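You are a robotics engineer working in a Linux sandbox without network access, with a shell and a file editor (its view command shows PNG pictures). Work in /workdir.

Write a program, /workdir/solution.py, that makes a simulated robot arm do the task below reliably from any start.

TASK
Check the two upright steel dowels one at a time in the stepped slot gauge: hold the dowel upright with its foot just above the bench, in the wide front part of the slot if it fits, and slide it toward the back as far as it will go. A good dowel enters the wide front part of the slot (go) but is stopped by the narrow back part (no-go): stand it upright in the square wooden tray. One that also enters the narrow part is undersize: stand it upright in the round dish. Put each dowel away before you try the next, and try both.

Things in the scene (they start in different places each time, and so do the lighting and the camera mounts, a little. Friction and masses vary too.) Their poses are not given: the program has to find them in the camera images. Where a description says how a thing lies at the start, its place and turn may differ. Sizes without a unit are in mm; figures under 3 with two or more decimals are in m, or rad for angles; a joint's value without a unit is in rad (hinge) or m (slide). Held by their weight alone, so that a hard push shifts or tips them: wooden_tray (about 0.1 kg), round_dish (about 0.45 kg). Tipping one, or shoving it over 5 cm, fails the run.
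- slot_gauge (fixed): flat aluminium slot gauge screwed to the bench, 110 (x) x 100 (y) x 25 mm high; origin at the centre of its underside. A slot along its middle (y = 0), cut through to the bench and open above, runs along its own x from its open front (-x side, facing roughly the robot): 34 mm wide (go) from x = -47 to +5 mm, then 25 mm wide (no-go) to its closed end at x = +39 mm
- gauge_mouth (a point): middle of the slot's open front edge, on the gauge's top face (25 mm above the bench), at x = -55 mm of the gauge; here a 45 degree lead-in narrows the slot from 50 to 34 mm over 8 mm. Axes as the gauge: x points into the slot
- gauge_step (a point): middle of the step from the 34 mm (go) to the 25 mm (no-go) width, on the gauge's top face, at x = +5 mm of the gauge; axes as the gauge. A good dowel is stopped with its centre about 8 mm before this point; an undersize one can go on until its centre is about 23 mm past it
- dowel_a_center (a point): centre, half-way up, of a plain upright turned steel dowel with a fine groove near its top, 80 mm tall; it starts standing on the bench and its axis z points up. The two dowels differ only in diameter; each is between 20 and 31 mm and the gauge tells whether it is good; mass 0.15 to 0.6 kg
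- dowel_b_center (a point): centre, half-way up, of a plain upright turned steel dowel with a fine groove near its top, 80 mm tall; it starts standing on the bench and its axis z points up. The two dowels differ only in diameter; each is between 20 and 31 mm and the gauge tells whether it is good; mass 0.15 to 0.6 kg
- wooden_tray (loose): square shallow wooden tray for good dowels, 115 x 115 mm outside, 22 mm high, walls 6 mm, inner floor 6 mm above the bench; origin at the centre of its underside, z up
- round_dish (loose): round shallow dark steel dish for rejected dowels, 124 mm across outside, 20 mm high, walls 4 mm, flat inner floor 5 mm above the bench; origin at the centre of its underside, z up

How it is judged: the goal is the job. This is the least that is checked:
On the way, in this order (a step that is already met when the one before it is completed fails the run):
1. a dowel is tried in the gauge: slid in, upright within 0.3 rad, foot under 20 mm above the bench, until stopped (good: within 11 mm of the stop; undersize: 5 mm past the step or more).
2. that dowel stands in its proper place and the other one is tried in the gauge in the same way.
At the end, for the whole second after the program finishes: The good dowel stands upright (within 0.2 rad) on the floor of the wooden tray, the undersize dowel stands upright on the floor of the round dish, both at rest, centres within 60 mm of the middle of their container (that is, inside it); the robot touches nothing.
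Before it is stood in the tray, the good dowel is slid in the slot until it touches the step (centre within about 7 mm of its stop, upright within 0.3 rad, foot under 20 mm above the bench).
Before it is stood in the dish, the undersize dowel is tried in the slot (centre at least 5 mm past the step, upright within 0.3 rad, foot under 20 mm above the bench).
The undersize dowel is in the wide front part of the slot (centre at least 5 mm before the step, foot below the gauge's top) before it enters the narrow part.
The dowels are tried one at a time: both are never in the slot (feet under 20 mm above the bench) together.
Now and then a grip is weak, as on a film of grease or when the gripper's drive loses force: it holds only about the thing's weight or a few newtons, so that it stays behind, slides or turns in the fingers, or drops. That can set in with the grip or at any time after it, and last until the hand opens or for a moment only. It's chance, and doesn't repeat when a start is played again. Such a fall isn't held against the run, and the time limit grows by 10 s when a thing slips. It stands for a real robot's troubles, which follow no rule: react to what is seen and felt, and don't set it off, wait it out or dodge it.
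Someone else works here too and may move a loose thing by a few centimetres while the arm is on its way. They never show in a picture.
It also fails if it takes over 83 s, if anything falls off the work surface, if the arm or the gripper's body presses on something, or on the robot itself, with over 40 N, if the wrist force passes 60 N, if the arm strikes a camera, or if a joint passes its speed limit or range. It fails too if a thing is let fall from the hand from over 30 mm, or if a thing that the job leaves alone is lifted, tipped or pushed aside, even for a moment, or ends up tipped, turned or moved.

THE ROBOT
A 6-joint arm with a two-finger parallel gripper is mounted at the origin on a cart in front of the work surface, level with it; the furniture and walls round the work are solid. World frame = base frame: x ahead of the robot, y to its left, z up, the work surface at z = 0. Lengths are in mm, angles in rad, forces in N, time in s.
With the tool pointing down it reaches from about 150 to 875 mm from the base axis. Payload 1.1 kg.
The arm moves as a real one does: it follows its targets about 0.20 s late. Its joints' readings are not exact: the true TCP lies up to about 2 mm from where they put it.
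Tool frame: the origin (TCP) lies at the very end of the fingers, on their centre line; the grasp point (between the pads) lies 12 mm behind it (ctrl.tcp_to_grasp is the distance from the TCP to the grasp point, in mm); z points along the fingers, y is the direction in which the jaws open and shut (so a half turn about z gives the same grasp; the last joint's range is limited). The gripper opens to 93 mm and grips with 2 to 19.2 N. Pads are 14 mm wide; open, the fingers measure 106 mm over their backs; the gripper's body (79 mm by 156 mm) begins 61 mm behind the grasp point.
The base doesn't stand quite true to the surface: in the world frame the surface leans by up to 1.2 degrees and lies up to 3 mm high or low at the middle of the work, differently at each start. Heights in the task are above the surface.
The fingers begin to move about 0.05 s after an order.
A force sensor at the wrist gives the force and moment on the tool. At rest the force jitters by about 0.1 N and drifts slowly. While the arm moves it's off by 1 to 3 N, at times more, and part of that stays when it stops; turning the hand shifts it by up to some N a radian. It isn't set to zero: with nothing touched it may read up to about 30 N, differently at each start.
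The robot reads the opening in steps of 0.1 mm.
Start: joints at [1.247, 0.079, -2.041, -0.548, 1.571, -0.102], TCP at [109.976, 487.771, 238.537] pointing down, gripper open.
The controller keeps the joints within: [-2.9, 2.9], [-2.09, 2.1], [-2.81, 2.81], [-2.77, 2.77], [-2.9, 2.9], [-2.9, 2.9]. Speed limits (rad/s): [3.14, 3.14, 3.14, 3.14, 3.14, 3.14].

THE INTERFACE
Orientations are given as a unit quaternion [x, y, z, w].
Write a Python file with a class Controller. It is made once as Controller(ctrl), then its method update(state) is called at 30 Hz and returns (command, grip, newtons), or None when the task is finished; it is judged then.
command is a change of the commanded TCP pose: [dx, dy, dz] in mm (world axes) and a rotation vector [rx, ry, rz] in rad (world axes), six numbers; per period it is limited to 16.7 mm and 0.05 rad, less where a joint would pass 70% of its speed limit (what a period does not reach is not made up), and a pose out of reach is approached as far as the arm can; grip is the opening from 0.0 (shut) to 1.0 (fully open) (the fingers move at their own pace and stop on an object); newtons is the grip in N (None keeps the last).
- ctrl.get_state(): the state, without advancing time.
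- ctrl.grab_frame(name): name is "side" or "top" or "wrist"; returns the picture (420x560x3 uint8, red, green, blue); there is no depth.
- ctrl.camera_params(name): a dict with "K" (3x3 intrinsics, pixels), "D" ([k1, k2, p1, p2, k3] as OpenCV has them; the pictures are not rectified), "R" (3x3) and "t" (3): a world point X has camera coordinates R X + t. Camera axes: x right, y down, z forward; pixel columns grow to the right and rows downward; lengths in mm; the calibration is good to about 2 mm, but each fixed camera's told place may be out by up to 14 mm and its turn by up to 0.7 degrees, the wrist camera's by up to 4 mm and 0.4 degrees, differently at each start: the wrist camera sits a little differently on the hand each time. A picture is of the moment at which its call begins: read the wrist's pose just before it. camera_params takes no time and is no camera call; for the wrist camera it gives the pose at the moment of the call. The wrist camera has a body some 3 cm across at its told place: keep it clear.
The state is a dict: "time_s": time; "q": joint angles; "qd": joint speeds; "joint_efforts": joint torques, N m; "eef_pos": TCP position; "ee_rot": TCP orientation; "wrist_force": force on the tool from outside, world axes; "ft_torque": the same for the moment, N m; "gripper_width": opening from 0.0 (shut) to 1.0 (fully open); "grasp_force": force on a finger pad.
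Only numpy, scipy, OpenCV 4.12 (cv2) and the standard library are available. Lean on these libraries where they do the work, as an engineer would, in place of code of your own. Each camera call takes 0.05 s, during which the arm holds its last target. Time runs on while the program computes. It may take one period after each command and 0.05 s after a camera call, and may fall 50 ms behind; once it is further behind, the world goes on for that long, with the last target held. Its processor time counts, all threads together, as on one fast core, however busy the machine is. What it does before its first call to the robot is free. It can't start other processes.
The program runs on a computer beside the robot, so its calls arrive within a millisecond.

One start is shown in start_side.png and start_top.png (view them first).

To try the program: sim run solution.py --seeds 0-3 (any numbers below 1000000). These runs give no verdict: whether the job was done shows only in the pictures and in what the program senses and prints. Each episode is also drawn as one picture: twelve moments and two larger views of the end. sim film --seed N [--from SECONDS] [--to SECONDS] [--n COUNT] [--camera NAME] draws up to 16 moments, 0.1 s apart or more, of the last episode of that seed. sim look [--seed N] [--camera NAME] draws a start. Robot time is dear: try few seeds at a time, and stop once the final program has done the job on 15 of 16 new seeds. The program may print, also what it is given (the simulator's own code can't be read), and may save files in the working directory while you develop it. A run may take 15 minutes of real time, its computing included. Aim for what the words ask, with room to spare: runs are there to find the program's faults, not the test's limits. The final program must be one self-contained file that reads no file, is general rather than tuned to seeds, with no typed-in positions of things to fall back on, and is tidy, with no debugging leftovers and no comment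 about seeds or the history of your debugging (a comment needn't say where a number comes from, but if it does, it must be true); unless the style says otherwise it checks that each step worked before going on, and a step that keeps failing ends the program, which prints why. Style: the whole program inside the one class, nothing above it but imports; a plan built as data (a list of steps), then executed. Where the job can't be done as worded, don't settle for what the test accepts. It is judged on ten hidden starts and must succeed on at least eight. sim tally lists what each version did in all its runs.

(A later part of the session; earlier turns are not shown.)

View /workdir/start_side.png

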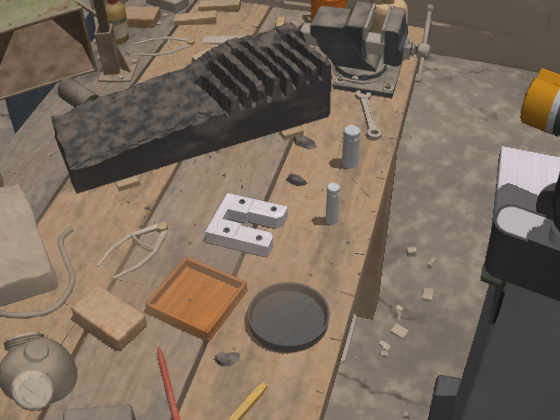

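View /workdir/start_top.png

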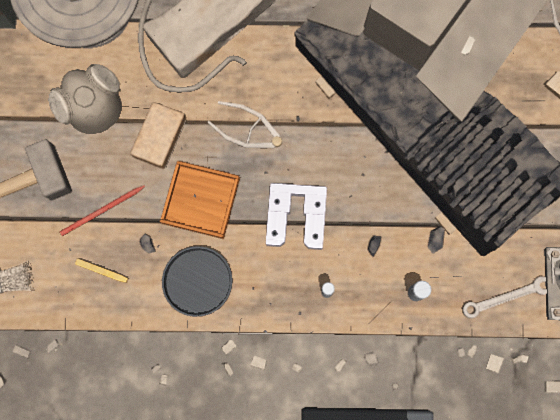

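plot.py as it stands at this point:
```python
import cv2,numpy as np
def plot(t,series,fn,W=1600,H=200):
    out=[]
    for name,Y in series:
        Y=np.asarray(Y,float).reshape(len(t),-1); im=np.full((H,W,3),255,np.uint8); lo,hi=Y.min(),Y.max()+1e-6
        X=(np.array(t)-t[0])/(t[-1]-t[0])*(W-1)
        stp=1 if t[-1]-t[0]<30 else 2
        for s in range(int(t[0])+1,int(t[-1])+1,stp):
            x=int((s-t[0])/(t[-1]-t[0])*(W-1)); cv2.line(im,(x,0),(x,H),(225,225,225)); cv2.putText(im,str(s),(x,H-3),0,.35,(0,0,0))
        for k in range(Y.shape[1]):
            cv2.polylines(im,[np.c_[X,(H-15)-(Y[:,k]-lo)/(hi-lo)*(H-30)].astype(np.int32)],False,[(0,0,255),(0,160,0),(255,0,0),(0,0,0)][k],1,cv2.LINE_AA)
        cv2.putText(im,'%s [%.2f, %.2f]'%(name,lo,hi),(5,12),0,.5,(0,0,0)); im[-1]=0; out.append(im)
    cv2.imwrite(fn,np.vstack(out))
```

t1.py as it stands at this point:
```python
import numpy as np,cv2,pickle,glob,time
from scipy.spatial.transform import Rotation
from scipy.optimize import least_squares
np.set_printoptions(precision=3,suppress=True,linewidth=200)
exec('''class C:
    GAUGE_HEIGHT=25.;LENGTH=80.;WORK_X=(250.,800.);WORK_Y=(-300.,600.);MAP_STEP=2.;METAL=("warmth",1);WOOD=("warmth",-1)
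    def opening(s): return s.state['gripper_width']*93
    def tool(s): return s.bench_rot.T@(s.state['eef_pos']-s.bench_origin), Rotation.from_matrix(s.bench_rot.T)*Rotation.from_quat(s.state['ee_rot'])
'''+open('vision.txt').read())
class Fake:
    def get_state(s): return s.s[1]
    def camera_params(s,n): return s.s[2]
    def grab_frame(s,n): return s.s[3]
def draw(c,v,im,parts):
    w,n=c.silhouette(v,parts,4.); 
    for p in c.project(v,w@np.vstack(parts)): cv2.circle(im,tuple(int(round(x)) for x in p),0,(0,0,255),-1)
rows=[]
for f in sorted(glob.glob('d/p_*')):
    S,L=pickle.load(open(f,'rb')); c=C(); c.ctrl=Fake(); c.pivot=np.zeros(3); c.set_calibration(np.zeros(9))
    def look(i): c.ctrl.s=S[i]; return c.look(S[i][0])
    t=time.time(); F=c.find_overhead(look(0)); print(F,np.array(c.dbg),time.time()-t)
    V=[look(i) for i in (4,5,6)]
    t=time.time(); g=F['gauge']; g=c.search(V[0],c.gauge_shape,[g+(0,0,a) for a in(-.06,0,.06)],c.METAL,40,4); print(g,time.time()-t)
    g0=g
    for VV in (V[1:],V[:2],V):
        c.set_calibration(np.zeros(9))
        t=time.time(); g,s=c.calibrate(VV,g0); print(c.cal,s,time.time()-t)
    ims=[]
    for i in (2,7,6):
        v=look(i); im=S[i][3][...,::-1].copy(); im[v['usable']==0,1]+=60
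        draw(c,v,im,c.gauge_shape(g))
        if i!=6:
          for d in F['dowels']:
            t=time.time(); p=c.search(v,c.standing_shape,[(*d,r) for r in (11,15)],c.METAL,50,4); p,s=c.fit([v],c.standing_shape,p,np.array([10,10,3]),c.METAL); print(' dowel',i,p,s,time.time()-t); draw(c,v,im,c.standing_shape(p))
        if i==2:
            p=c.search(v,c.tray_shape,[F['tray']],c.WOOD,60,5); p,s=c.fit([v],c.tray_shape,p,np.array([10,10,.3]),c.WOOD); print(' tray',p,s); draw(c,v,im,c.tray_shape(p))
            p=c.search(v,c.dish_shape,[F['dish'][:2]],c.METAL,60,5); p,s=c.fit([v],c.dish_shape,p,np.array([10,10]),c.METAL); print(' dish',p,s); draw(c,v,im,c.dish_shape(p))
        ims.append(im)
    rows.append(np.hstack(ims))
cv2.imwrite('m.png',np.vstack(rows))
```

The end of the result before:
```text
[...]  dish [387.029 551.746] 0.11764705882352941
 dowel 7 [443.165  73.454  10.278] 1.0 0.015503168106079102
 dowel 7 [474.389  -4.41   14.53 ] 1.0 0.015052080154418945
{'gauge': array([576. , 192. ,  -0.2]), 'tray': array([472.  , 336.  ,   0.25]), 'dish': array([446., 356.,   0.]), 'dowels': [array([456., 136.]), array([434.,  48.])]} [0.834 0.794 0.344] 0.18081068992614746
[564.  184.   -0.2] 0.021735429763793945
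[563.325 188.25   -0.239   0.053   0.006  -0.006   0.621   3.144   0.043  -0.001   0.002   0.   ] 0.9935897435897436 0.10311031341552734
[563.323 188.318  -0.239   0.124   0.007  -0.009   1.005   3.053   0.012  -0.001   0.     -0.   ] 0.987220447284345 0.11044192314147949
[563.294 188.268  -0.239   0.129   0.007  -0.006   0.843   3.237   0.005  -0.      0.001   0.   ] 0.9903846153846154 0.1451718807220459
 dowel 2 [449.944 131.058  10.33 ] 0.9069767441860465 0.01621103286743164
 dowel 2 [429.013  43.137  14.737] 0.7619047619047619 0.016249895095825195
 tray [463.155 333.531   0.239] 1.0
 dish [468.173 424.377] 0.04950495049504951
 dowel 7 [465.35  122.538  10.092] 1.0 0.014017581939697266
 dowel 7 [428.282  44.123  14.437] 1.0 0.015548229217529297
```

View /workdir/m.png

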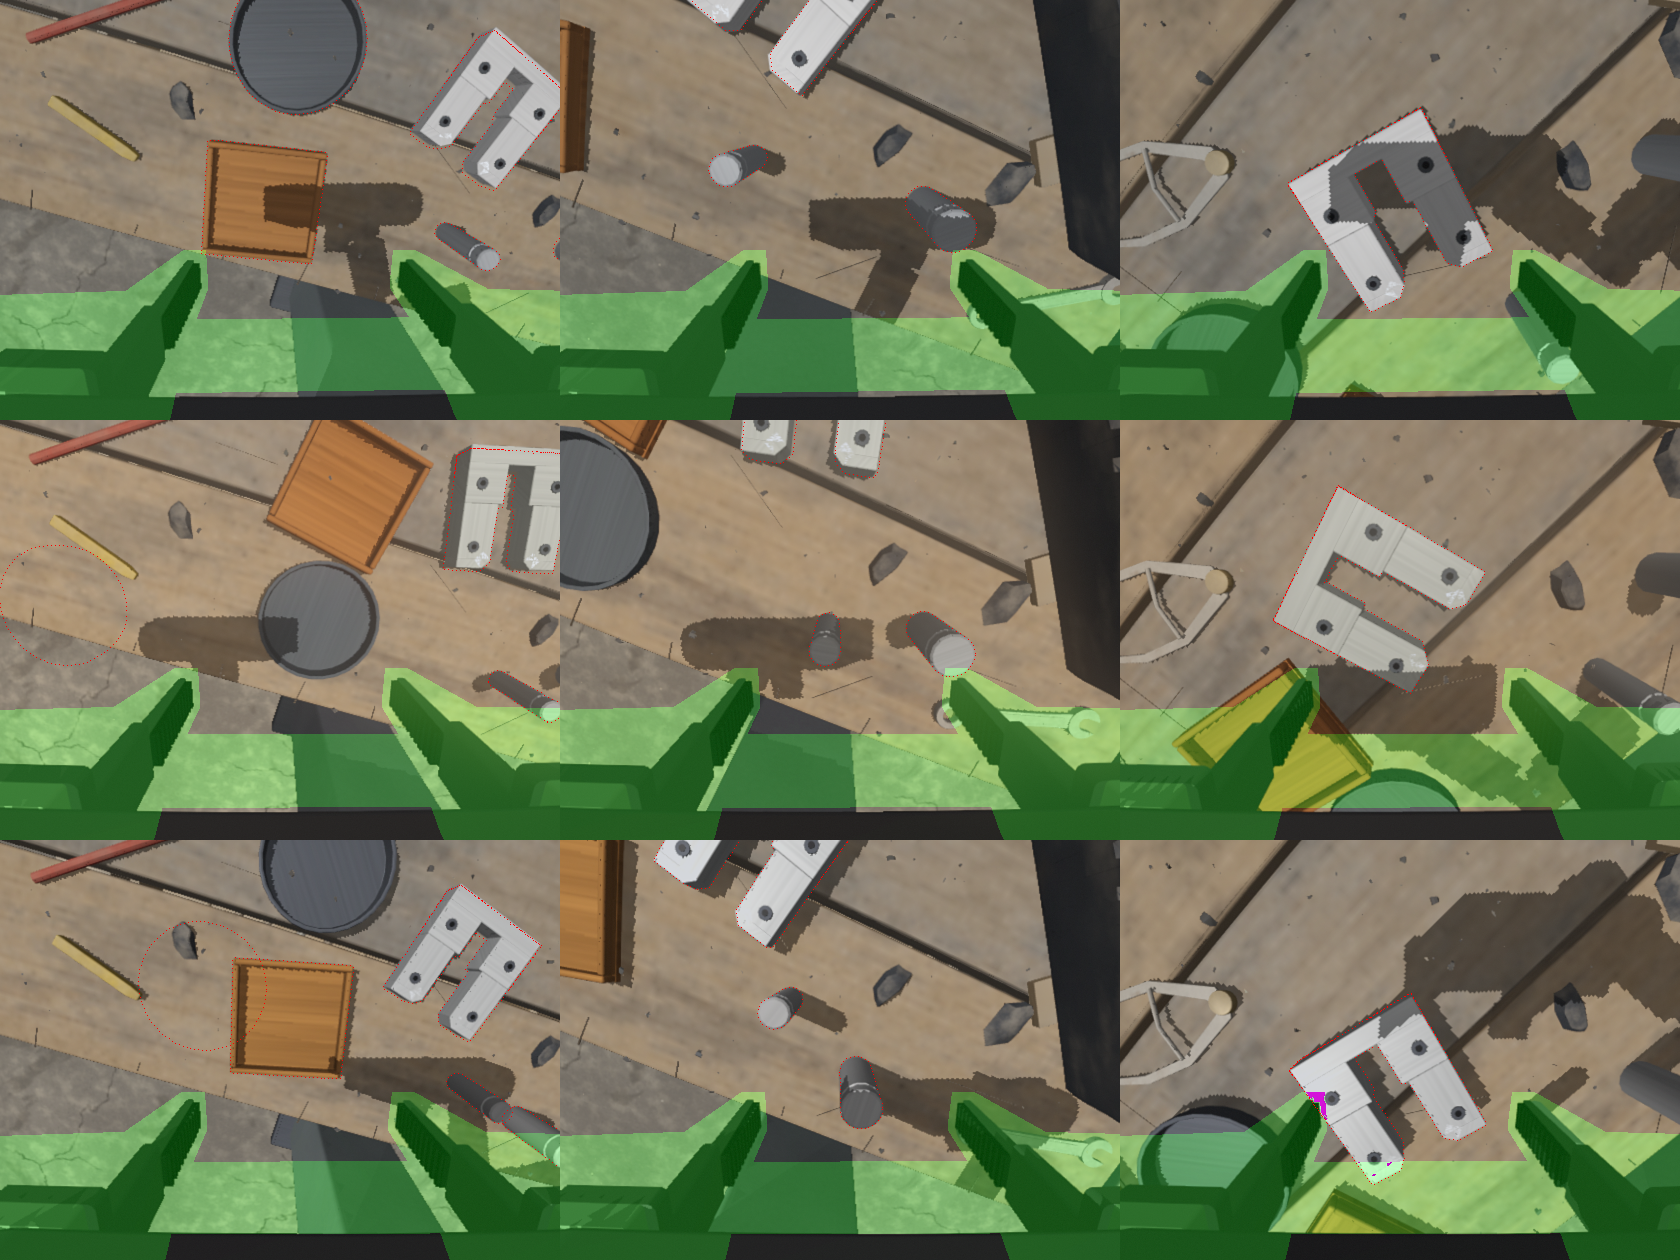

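```bash
cd /workdir; python3 - <<'E'
s=open('vision.txt').read()
s=s.replace('''        metal, orange = np.clip(wood - warmth, 0, None), np.clip(warmth - wood, 0, None)
''','''        metal = np.maximum(wood - warmth, -0.1)
''').replace('("tray", orange,','("tray", warmth,').replace('("dish", metal,','("dish", metal + 0.3 * darkness,')
a=s.index("        def spot(");b=s.index('        warmth, points = self.overhead_map(view, "warmth", self.LENGTH)')
s=s[:a]+s[b:]
s=s.replace("((10, 18, -40), (20, 60, -62), (20, 60, -75))","((0, 60, -60), (10, 60, -75))")
s=s.replace("parts.append(rot.apply([(x, y, -73) for x in (0, 20) for y in (-78, 78)]) + pos)","parts.append(rot.apply([(x, y, -117) for x in (25, 40) for y in (-40, 40)]) + pos)")
s=s.replace('''for k, v in self.ctrl.camera_params(name)''','''for k, v in self.ctrl.camera_params(name)''')
s=s.replace("            if scores.max() < 0.5:","            print(name,scores.max())\n            if scores.max() < 0.5:")
open('vision.txt','w').write(s)
s=open('t1.py').read()
s=s.replace("(V[1:],V[:2],V)","(V,[look(3)]+V[1:],[look(3)]+V)")
open('t1.py','w').write(s)
E
OMP_NUM_THREADS=1 python3 t1.py
```

View /workdir/m.png

```text
gauge 0.82340103
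tray 0.9462986
dish 0.9066862
{'gauge': array([590. , 166. ,  -0.3]), 'tray': array([440. , 352. ,   0.1]), 'dish': array([594., 360.,   0.]), 'dowels': [array([458., 150.]), array([480.,   2.])]} [0.815 0.706 0.261] 0.35548925399780273
[578.   166.    -0.24] 0.03868722915649414
[583.409 165.8    -0.276   4.763   0.006   0.      4.117   2.406  -0.107  -0.001  -0.014  -0.   ] 0.9965986394557823 0.2689342498779297
[583.374 165.732  -0.279   4.899   0.004   0.002   4.199   2.688  -0.118   0.001  -0.015  -0.003] 0.9877049180327869 0.1729435920715332
[583.414 165.731  -0.279   4.858   0.005   0.      4.098   2.657  -0.106   0.     -0.015  -0.003] 0.9877049180327869 0.28368520736694336
 dowel 2 [457.923 149.328  10.103] 1.0 0.0265352725982666
 dowel 2 [478.   0.  11.] 0.0 0.015501260757446289
 tray [432.369 350.723   0.192] 1.0
 dish [585.666 362.951] 1.0
 dowel 7 [455.229 149.606  10.149] 1.0 0.030888795852661133
 dowel 7 [477.855   1.616  14.648] 1.0 0.016689777374267578
gauge 0.77035505
tray 0.9535575
dish 0.95271415
{'gauge': array([598. , 168. ,   0.3]), 'tray': array([564. , 322. ,  -0.2]), 'dish': array([438., 310.,   0.]), 'dowels': [array([430.,  94.]), array([462.,  16.])]} [0.866 0.775 0.355] 0.2212543487548828
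[606.  152.    0.3] 0.022118568420410156
[607.743 151.23    0.28   -0.02   -0.005   0.012  -1.752   0.84    0.089  -0.006  -0.004  -0.   ] 0.9938080495356038 0.17191410064697266
[607.63  150.846   0.272  -0.027  -0.008   0.013  -1.82    2.893   0.083   0.003  -0.004  -0.008] 0.9881656804733728 0.18218994140625
[607.6   150.834   0.27   -0.087  -0.005   0.015  -2.812   2.828   0.12    0.002   0.     -0.01 ] 0.9938271604938271 0.19995570182800293
 dowel 2 [443.015  72.779  10.136] 1.0 0.015465259552001953
 dowel 2 [442.955  72.447  10.131] 1.0 0.017260313034057617
 tray [576.919 306.399  -0.185] 1.0
 dish [450.392 293.425] 0.8315789473684211
 dowel 7 [443.251  73.608  10.202] 1.0 0.019922256469726562
 dowel 7 [473.548  -4.553  14.491] 1.0 0.016647815704345703
gauge 0.72591424
tray 0.97468835
dish 0.8704831
{'gauge': array([576. , 192. ,  -0.2]), 'tray': array([472.  , 336.  ,   0.25]), 'dish': array([622., 346.,   0.]), 'dowels': [array([456., 136.]), array([434.,  48.])]} [0.834 0.794 0.344] 0.2154378890991211
[560.   188.    -0.26] 0.027230501174926758
[563.341 188.275  -0.239   0.039   0.006  -0.009   0.992   3.397   0.045   0.      0.     -0.   ] 0.9936102236421726 0.20941972732543945
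[563.287 188.29   -0.24    0.229   0.006  -0.007   1.117   4.407  -0.048   0.005  -0.     -0.001] 0.9918032786885246 0.2440018653869629
[563.272 188.292  -0.24    0.154   0.006  -0.006   1.234   4.482  -0.021   0.005  -0.001  -0.001] 0.9917695473251029 0.30907773971557617
 dowel 2 [449.293 130.224  10.36 ] 0.8837209302325582 0.025291919708251953
 dowel 2 [428.069  41.681  14.847] 0.8648648648648649 0.022371530532836914
 tray [462.634 333.181   0.238] 1.0
 dish [612.882 344.39 ] 0.9846153846153847
 dowel 7 [465.505 122.446  10.06 ] 1.0 0.030367374420166016
 dowel 7 [428.315  44.125  14.442] 1.0 0.02711963653564453
```

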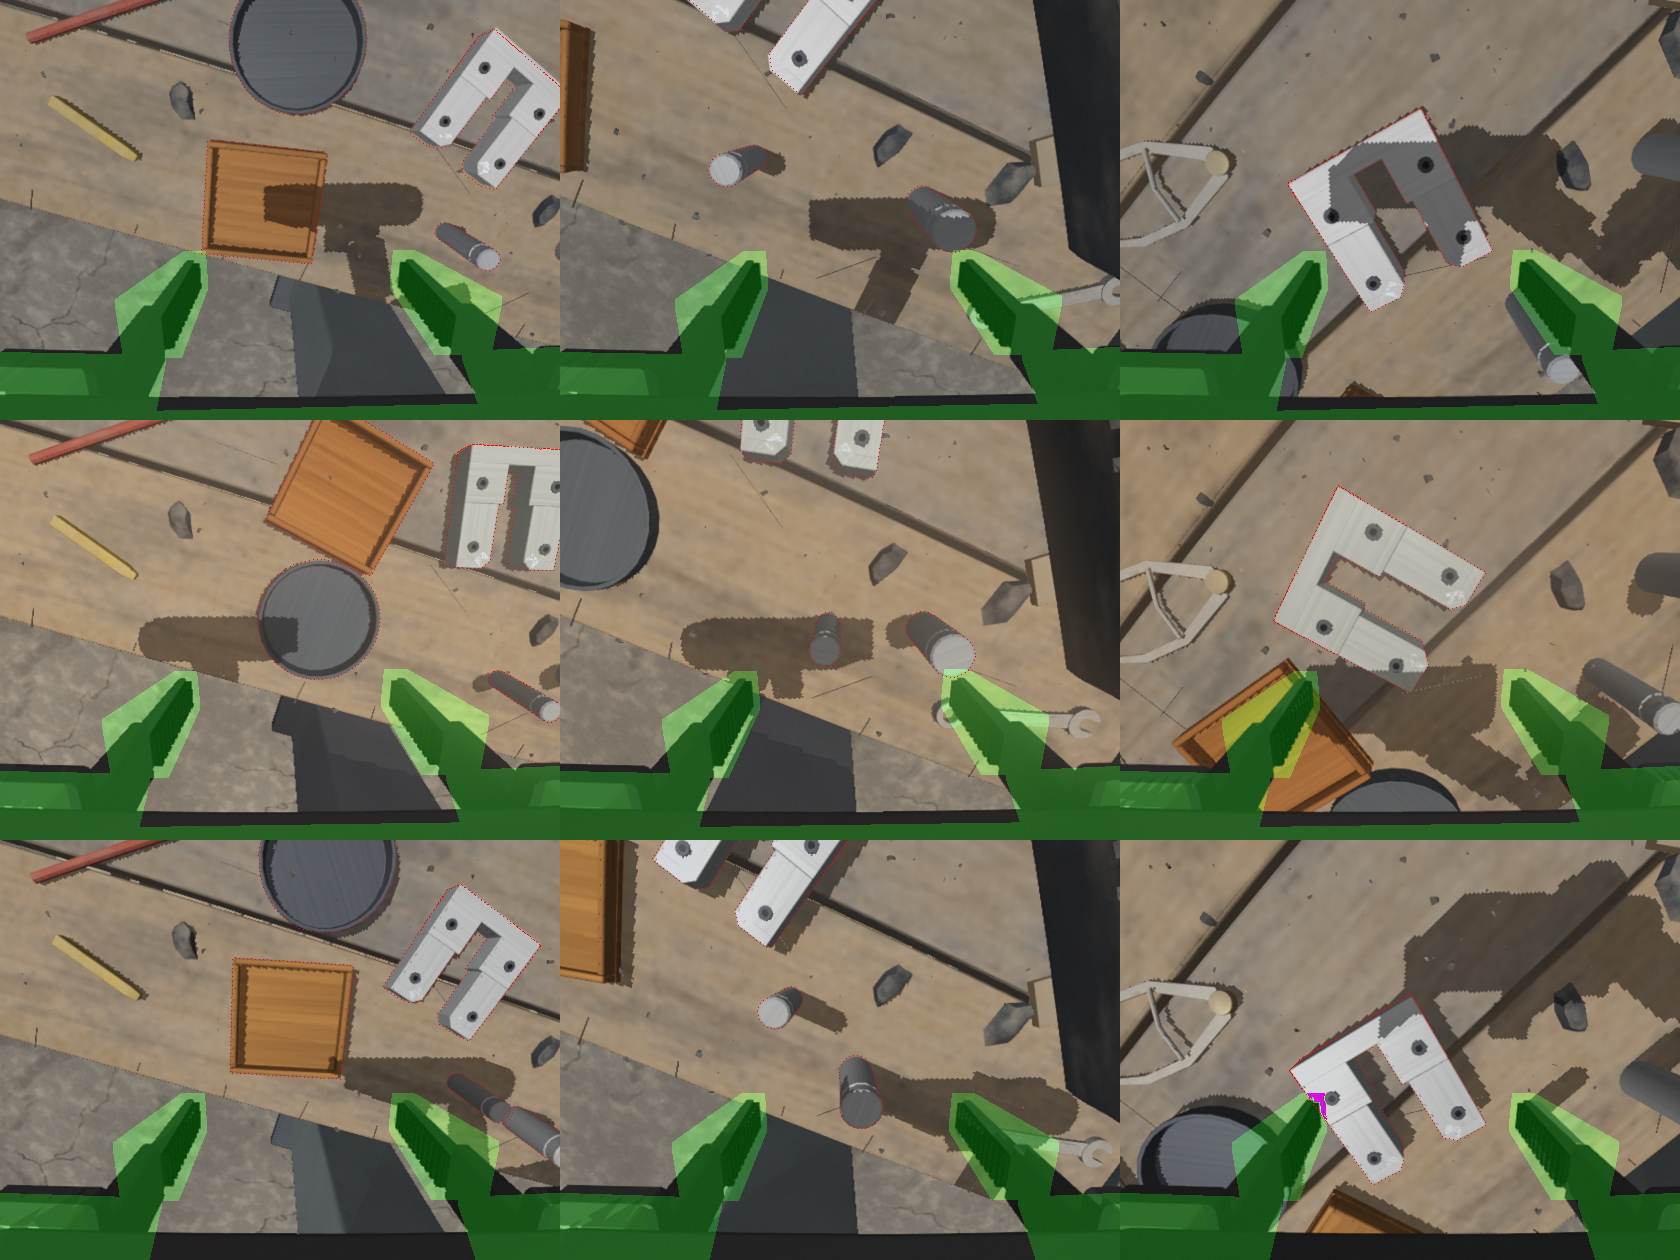

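```bash
cd /workdir; python3 - <<'E'
s=open('vision.txt').read()
s=s.replace("            print(name,scores.max())\n","")
s=s.replace("            self.dbg = getattr(self,'dbg',[])+[score.max()]\n","")
a=s.index("        for x, y, radius in taken:\n            score[np.hypot(points[..., 0] - x, points[..., 1] - y) < radius] = 0\n        self.dbg.append")
b=s.index("        return found\n")
s=s[:a]+s[b:]
s=s.replace("        self.cal = p\n","")
s=s.replace("(((8, 7, 1), (10, 18, -45)), ((0, 60, -60), (10, 60, -75)))","(((8, 7, 1), (6, 24, -58)), ((5, 60, -60), (15, 60, -75)))")
s=s.replace("(x, y, -117) for x in (25, 40)","(x, y, -117) for x in (25, 42)")
s=s.replace("raise RuntimeError(","raise self.StepFailed(")
open('vision.txt','w').write(s)
E
cat > head.txt <<'E'
import cv2
import numpy as np
from scipy.optimize import least_squares
from scipy.spatial.transform import Rotation


class Controller:
    """Tries two dowels in a go / no-go slot gauge and stands each in its container.

    The plan is a list of steps. Each step is a generator that yields one command per period.
    Lengths are in mm. Poses are in the bench frame: the world frame, shifted and leaned
    so that the bench is z = 0.
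    """

    class StepFailed(Exception):
        """A step did not work, and may be tried again."""

    RATE = 30.0
    MAX_OPENING = 93.0
    GRIP_FORCE = 19.2
    TRIES = 4

    LENGTH = 80.0           # of a dowel
    GAUGE_HEIGHT = 25.0
    MOUTH_X, STEP_X, END_X = -55.0, 5.0, 39.0
    NO_GO_WIDTH = 25.0
    FLOORS = {"tray": 6.0, "dish": 5.0}

    GRIP_HEIGHT = 33.0      # fingertips above the dowel's foot
    SLIDE_HEIGHT = 5.0      # foot above the bench in the slot
    CARRY_HEIGHT = 31.0     # foot above the bench between places
    HOVER_HEIGHT = 115.0    # fingertips above the bench, clear of a standing dowel
    STOP_FORCE = 3.0        # push that counts as being stopped by the gauge

    WORK_X, WORK_Y, MAP_STEP = (250.0, 800.0), (-300.0, 600.0), 2.0

    # Cues: a picture channel, and the sign of its change from inside a thing's outline to outside.
    METAL, ORANGE, BRIGHT = ("warmth", 1), ("warmth", -1), ("darkness", 1)

    def __init__(self, ctrl):
        self.ctrl = ctrl
        self.pivot = np.zeros(3)
        self.set_calibration(np.zeros(9))
        self.state = ctrl.get_state()
        self.forces = [np.array(self.state["wrist_force"])]
        self.target_pos, self.target_rot = self.tool()
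        self.jaws = self.MAX_OPENING
        self.gauge = None
        self.containers = {}
        self.dowels = [dict(place=None, verdict=None), dict(place=None, verdict=None)]
        self.held = None

        # Each entry: the step, the dowel it is for, and the step to go back to if it fails.
        self.plan = [("survey", None, "survey"), ("measure_gauge", None, "measure_gauge")]
        for n in range(len(self.dowels)):
            self.plan += [(step, n, "find_dowel") for step in
                          ("find_dowel", "pick_up", "bring_to_gauge", "try_in_gauge",
                           "bring_to_container", "set_down", "check_placed")]
        self.commands = self.execute()

    def update(self, state):
        self.state = state
        self.forces = self.forces[-14:] + [np.array(state["wrist_force"])]
        command = next(self.commands, None)
        if command is None:
            return None
        return command, self.jaws / self.MAX_OPENING, self.GRIP_FORCE

    def execute(self):
        """Run the plan. After a failed step, free the hand and go back; give up if it keeps failing."""
        failures, index = {}, 0
        while index < len(self.plan):
            step, n, restart = self.plan[index]
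            try:
                yield from getattr(self, step)(*([] if n is None else [self.dowels[n]]))
                index += 1
            except self.StepFailed as reason:
                print(f"{self.state['time_s']:.1f} s: {step} failed: {reason}")
                failures[index] = failures.get(index, 0) + 1
                yield from self.free_hand()
                if failures[index] >= self.TRIES:
                    print(f"Giving up: {step} failed {self.TRIES} times, lastly because {reason}.")
                    return
                index = self.plan.index((restart, n, restart))
        print("Done: both dowels are tried and put away.")

E
cat > steps.txt <<'E'
    # ------------------------------------------------------------------ steps

    def survey(self):
        """Find everything roughly. The dowel nearer the gauge's mouth goes first, to clear the way."""
        yield from self.settle()
        found = self.find_overhead(self.look("top"))
        self.gauge = found["gauge"]
        self.containers = {"tray": found["tray"], "dish": found["dish"][:2]}
        mouth = self.slot_point(self.MOUTH_X, 0)[:2]
        for dowel, place in zip(self.dowels, sorted(found["dowels"], key=lambda p: np.linalg.norm(p - mouth))):
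            dowel["place"] = place

    def measure_gauge(self):
        """Measure the gauge with the wrist camera, which also calibrates that camera and the bench plane."""
        self.set_calibration(np.zeros(9))
        rough = self.gauge
        yield from self.move(self.slot_point(-20, 190), self.down(rough[2] + 0.6), speed=400)
        yield from self.settle()
        views = [self.look()]
        self.gauge = self.search(views[0], self.gauge_shape, [rough + (0, 0, a) for a in (-0.06, 0, 0.06)],
                                 self.METAL, 50, 4)
        for turn in (1.1, -0.9):
            yaw = self.gauge[2] + turn
            behind = 20 * np.array([np.cos(yaw), np.sin(yaw), 0])
            yield from self.move(self.slot_point(0, self.HOVER_HEIGHT) - behind, self.down(yaw))
            yield from self.settle()
            views.append(self.look())
        self.gauge, support = self.calibrate(views, self.gauge)
        self.target_pos, self.target_rot = self.tool()
        if support < 0.7:
            raise self.StepFailed("the gauge's outline does not match the wrist pictures")

        # The top camera's error is much the same for everything it saw.
        error = self.gauge[:2] - rough[:2]
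        for pose in [*self.containers.values(), *(d["place"] for d in self.dowels)]:
            pose[:2] += error

    def find_dowel(self, dowel):
        yield from self.move((*dowel["place"], self.HOVER_HEIGHT), self.down(self.grasp_yaw(dowel)))
        yield from self.settle()
        if not self.spot_standing(dowel, self.look(), 70):
            raise self.StepFailed("no standing dowel is in sight")

    def pick_up(self, dowel):
        """Straddle the dowel, look again in case it was moved, grip it and weigh it."""
        self.jaws = self.MAX_OPENING
        rot = self.down(self.grasp_yaw(dowel))
        yield from self.move((*dowel["place"], self.LENGTH + 20), rot)
        yield from self.move((*dowel["place"], self.GRIP_HEIGHT), speed=110, guard=self.bump_guard())
        for _ in range(3):
            yield from self.settle()
            if not self.spot_standing(dowel, self.look(), 40):
                raise self.StepFailed("the dowel is not between the fingers")
            offset = rot.inv().apply(np.r_[dowel["place"] - self.tool()[0][:2], 0])
            if np.linalg.norm(offset) < 1.0:
                break
            if abs(offset[1]) > self.MAX_OPENING / 2 - dowel["radius"] - 3:
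                raise self.StepFailed("the dowel was moved away")
            yield from self.move((*dowel["place"], self.GRIP_HEIGHT), speed=60, guard=self.bump_guard())
        empty = self.force(6)[2]
        yield from self.set_jaws(0)
        if abs(self.opening() - 2 * dowel["radius"]) > 4:
            raise self.StepFailed("the fingers did not close on the dowel")
        self.held = dict(dowel=dowel, width=self.opening(), foot=self.tool()[0][2], empty=empty)
        yield from self.move(self.holding(dowel["place"], self.CARRY_HEIGHT), speed=80)
        yield from self.settle()
        self.held["weight"] = empty - self.force(6)[2]
        self.look()
        if self.held["weight"] < 1.0:
            raise self.StepFailed("the dowel stayed behind")

    def bring_to_gauge(self, dowel):
        if dowel["verdict"]:
            return
        entry = self.slot_point(self.MOUTH_X - self.held["width"] / 2 - 4, 0)
        yield from self.move(self.holding(entry, self.CARRY_HEIGHT), self.down(self.gauge[2]), speed=150)
        yield from self.move(self.holding(entry, self.SLIDE_HEIGHT), speed=60)
        yield from self.settle()
        self.look()

    def try_in_gauge(self, dowel):
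        """Slide the dowel along the slot, yielding sideways, until the gauge stops it."""
        if dowel["verdict"]:
            return
        radius = self.held["width"] / 2
        axes = Rotation.from_euler("z", self.gauge[2])
        rest = self.force(6)
        sideways = 0.0
        while True:
            depth = self.slot_depth(self.target_pos)
            push = axes.inv().apply(self.force(3) - rest)
            if push[0] < -self.STOP_FORCE:
                break
            if depth > self.END_X - radius + 8:
                raise self.StepFailed("nothing stopped the dowel")
            speed = 30.0 if depth < self.STEP_X - 22 else 10.0
            sideways = 0.04 * (push[1] - np.clip(push[1], -1.2, 1.2))
            yield self.command(self.target_pos + axes.apply((speed / self.RATE, sideways, 0)))
        depth = self.slot_depth(self.tool()[0])
        yield self.command(self.target_pos + axes.apply((depth - self.slot_depth(self.target_pos) - 0.0, 0, 0)))
        yield from self.move(self.target_pos + axes.apply((-3, 0, 0)))
        yield from self.settle()
        self.look()
        dowel["verdict"] = "dish" if depth > self.STEP_X + 8 else "tray"
        print(f"dowel of {2 * radius:.1f} mm stopped {depth - self.STEP_X:+.1f} mm from the step: {dowel['verdict']}")

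    def bring_to_container(self, dowel):
        name = dowel["verdict"]
        yield from self.move(self.holding(self.target_pos, self.CARRY_HEIGHT), speed=60)
        yield from self.move(self.holding(self.containers[name], self.CARRY_HEIGHT), speed=150)
        yield from self.settle()
        self.spot_container(name)

    def set_down(self, dowel):
        name = dowel["verdict"]
        place = self.containers[name][:2]
        yield from self.move(self.holding(place, self.CARRY_HEIGHT))
        yield from self.move(self.holding(place, self.FLOORS[name] + 8), speed=60)
        yield from self.settle()
        rest = self.force(6)[2]
        while self.force(2)[2] - rest < 1.5:
            yield self.command(self.target_pos - (0, 0, 10 / self.RATE))
        print("touch", self.tool()[0][2] - self.held["foot"] - self.FLOORS[name])
        yield self.command(self.tool()[0])
        dowel["place"] = self.tool()[0][:2]
        yield from self.free_hand()

    def check_placed(self, dowel):
        yield from self.settle()
        self.look()

    def free_hand(self):
        self.held = None
        yield from self.set_jaws(self.MAX_OPENING)
        yield from self.move((*self.target_pos[:2], self.HOVER_HEIGHT + 10))

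    # ------------------------------------------------------------------ where things are

    def slot_point(self, depth, height):
        x, y, yaw = self.gauge
        return np.array([x + depth * np.cos(yaw), y + depth * np.sin(yaw), height])

    def slot_depth(self, point):
        x, y, yaw = self.gauge
        return (point[0] - x) * np.cos(yaw) + (point[1] - y) * np.sin(yaw)

    def holding(self, place, height):
        """The TCP position that holds the dowel's foot `height` above a place on the bench."""
        return np.array([place[0], place[1], height + self.held["foot"]])

    def grasp_yaw(self, dowel):
        return self.gauge[2]

    def spot_standing(self, dowel, view, reach):
        others = [(*d["place"], 35) for d in self.dowels if d is not dowel]
        radii = [dowel["radius"]] if "radius" in dowel else [10.5, 12.5, 14.5]
        pose = self.search(view, self.standing_shape, [(*dowel["place"], r) for r in radii], self.METAL, reach, 3, others)
        pose, support = self.fit([view], self.standing_shape, pose, np.array([10, 10, 2]), self.METAL)
        if support < 0.6:
            return False
        dowel["place"], dowel["radius"] = pose[:2], pose[2]
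        return True

    def spot_container(self, name):
        pos = self.tool()[0]
        view = self.look(hidden=[self.cylinder(self.held["width"] / 2 + 2, self.LENGTH) + pos - (0, 0, self.held["foot"])])
        shape, cue = {"tray": (self.tray_shape, self.ORANGE), "dish": (self.dish_shape, self.METAL)}[name]
        pose = self.search(view, shape, [self.containers[name]], cue, 60, 4)
        pose, support = self.fit([view], shape, pose, np.array([10, 10, 0.3])[:len(pose)], cue, (10, 5, 3))
        self.containers[name] = pose

    # ------------------------------------------------------------------ motion and touch

    def tool(self):
        """The measured TCP position and orientation."""
        return (self.bench_rot.T @ (self.state["eef_pos"] - self.bench_origin),
                Rotation.from_matrix(self.bench_rot.T) * Rotation.from_quat(self.state["ee_rot"]))

    def opening(self):
        return self.state["gripper_width"] * self.MAX_OPENING

    def force(self, periods):
        return np.mean(self.forces[-periods:], axis=0)

    @staticmethod
    def down(yaw, pitch=0.0):
        """The tool pointing down, its camera side towards `yaw`, then pitched about the jaws' axis."""
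        return Rotation.from_euler("ZYX", (yaw, pitch, np.pi))

    def command(self, pos=None, rot=None):
        """The command that takes the arm's target to this pose."""
        pos = self.target_pos if pos is None else np.array(pos, float)
        rot = self.target_rot if rot is None else rot
        shift, turn = pos - self.target_pos, (rot * self.target_rot.inv()).as_rotvec()
        self.target_pos, self.target_rot = pos, rot
        return np.r_[self.bench_rot @ shift, self.bench_rot @ turn]

    def move(self, pos, rot=None, speed=300.0, guard=None):
        """Move the target smoothly along a straight line; `guard` is called in every period."""
        start_pos, start_rot = self.target_pos, self.target_rot
        shift = np.array(pos, float) - start_pos
        turn = np.zeros(3) if rot is None else (rot * start_rot.inv()).as_rotvec()
        distance, angle = np.linalg.norm(shift), np.linalg.norm(turn)
        seconds = max(np.pi / 2 * distance / speed, np.pi / 2 * angle / 1.4, np.sqrt(distance / 250), np.sqrt(angle / 2))
        periods = int(seconds * self.RATE) + 1
        for k in range(1, periods + 1):
            if guard:
                guard()
            share = (1 - np.cos(np.pi * k / periods)) / 2
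            yield self.command(start_pos + share * shift, Rotation.from_rotvec(share * turn) * start_rot)

    def settle(self):
        """Wait for the arm to come to rest, and take where it rests as its target."""
        for k in range(30):
            yield self.command()
            if k >= 8 and np.abs(self.state["qd"]).max() < 0.01:
                break
        self.target_pos, self.target_rot = self.tool()

    def set_jaws(self, opening):
        self.jaws = opening
        widths = []
        while len(widths) < 8 or (np.ptp(widths[-4:]) > 0.15 and len(widths) < 45):
            yield self.command()
            widths.append(self.opening())

    def bump_guard(self, limit=8.0):
        rest = self.force(4)

        def guard():
            if np.linalg.norm(self.force(2) - rest) > limit:
                raise self.StepFailed("the hand bumped into something")
        return guard

E
cat > wrap.txt <<'E'


import pickle, time
_Base = Controller
class Controller(_Base):
    def __init__(s, c):
        np.set_printoptions(precision=3, suppress=True, linewidth=200)
        s.L=[]; s.shots=[]; s.ev=[]
        outer=s
        class P:
            def __getattr__(_, k): return getattr(c,k)
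            def grab_frame(_, n):
                st=c.get_state(); p=c.camera_params(n); im=c.grab_frame(n); outer.shots.append([n,st,p,im,[],outer.held and {k:v for k,v in outer.held.items() if k!='dowel'}]); return im
        super().__init__(P())
        s.key='%d'%(abs(c.camera_params('top')['t'][0])*1000)
    def fit(s, views, shape, pose, *a, **k):
        p,sup=super().fit(views,shape,pose,*a,**k)
        s.ev.append('%.1f fit %s %s %.2f'%(s.state['time_s'],shape.__name__,p,sup))
        if len(p)>8: s.cal=p
        w,n=s.silhouette(views[-1],shape(p),4.)
        s.shots[-1][4].append(s.project(views[-1],w@np.vstack(shape(p))))
        return p,sup
    def update(s, st):
        try: r=super().update(st)
        except Exception:
            import traceback; print(traceback.format_exc()); r=None
        s.L.append((st,s.target_pos.copy(),s.tool()[0]))
        if r is None or (st['time_s']>82 and len(s.L)%30==0):
            pickle.dump((s.shots,s.L,s.ev,getattr(s,'cal',None)),open('d/r_%s.pkl'%s.key,'wb'))
            if r is None: print('key',s.key)
        return r
E
cat > build.sh <<'E'
cat head.txt steps.txt vision.txt > solution.py; cat solution.py wrap.txt > dev.py
E
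cat > rev.py <<'E'
import sys,pickle,numpy as np,cv2
from plot import plot
S,L,ev,cal=pickle.load(open('d/r_%s.pkl'%sys.argv[1],'rb'))
t0,t1=(float(sys.argv[2]),float(sys.argv[3])) if len(sys.argv)>2 else (0,999)
print('\n'.join(e for e in ev if t0<=float(e.split()[0])<=t1))
L=[l for l in L if t0<=l[0]['time_s']<=t1]; S=[s for s in S if t0<=s[1]['time_s']<=t1]
t=[l[0]['time_s'] for l in L]; g=lambda k:np.array([l[0][k] for l in L])
F=g('wrist_force');P=np.array([l[2] for l in L]);T=np.array([l[1] for l in L])
plot(t,[('Fxy',F[:,:2]-np.median(F[:,:2],0)),('Fz',F[:,2]),('T',g('ft_torque')-g('ft_torque')[0]),('xy',P[:,:2]-P[0,:2]),('z',np.c_[P[:,2],T[:,2]]),('w',g('gripper_width')*93),('gf',g('grasp_force'))],'m2.png',H=170)
I=[]
for s in S[:24]:
    im=s[3][...,::-1].copy()
    for pts in s[4]:
        for p in pts: cv2.circle(im,(int(round(p[0])),int(round(p[1]))),1,(0,0,255),-1)
    cv2.putText(im,'%.1f'%s[1]['time_s'],(5,25),0,.8,(0,255,255),2); I.append(cv2.resize(im,(448,336),interpolation=cv2.INTER_AREA))
while len(I)%4: I.append(I[0]*0)
if I: cv2.imwrite('m.png',np.vstack([np.hstack(I[i:i+4]) for i in range(0,len(I),4)]))
E
sh build.sh; sim run dev.py --seeds 0-2
```

```text
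seed 0: ran (49.8 s, 0.3 s of it while the program computed)
  peaks (forces smoothed over 0.04 s; joint_speed as a share of its limit): {'wrist_N': 5.94, 'joint_speed': 0.45}
  printed:
    dowel of 20.5 mm stopped +24.7 mm from the step: dish
    touch -1.1953900735303122
    dowel of 29.5 mm stopped -7.1 mm from the step: tray
    touch -1.0805425647121112
    Done: both dowels are tried and put away.
    key 187469
seed 1: ran (48.73 s, 0.17 s of it while the program computed)
  peaks (forces smoothed over 0.04 s; joint_speed as a share of its limit): {'wrist_N': 5.68, 'joint_speed': 0.46}
  printed:
    dowel of 20.5 mm stopped +23.5 mm from the step: dish
    touch 0.251437905667629
    dowel of 29.5 mm stopped -8.3 mm from the step: tray
    touch -0.07189716104855393
    Done: both dowels are tried and put away.
    key 188185
seed 2: ran (48.81 s, 0.24 s of it while the program computed)
  peaks (forces smoothed over 0.04 s; joint_speed as a share of its limit): {'wrist_N': 5.64, 'joint_speed': 0.46}; upsets: ['dowel_a was moved 19 mm at 3.5 s']
  printed:
    dowel of 20.5 mm stopped +24.6 mm from the step: dish
    touch -0.9446059442964909
    dowel of 29.5 mm stopped +1.2 mm from the step: tray
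    touch 3.1990597261506437
    Done: both dowels are tried and put away.
    key 191759
seed 0 drawn, picture: /workdir/pics/film_7_0.png
seed 1 drawn, picture: /workdir/pics/film_7_1.png
seed 2 drawn, picture: /workdir/pics/film_7_2.png
3 run
```

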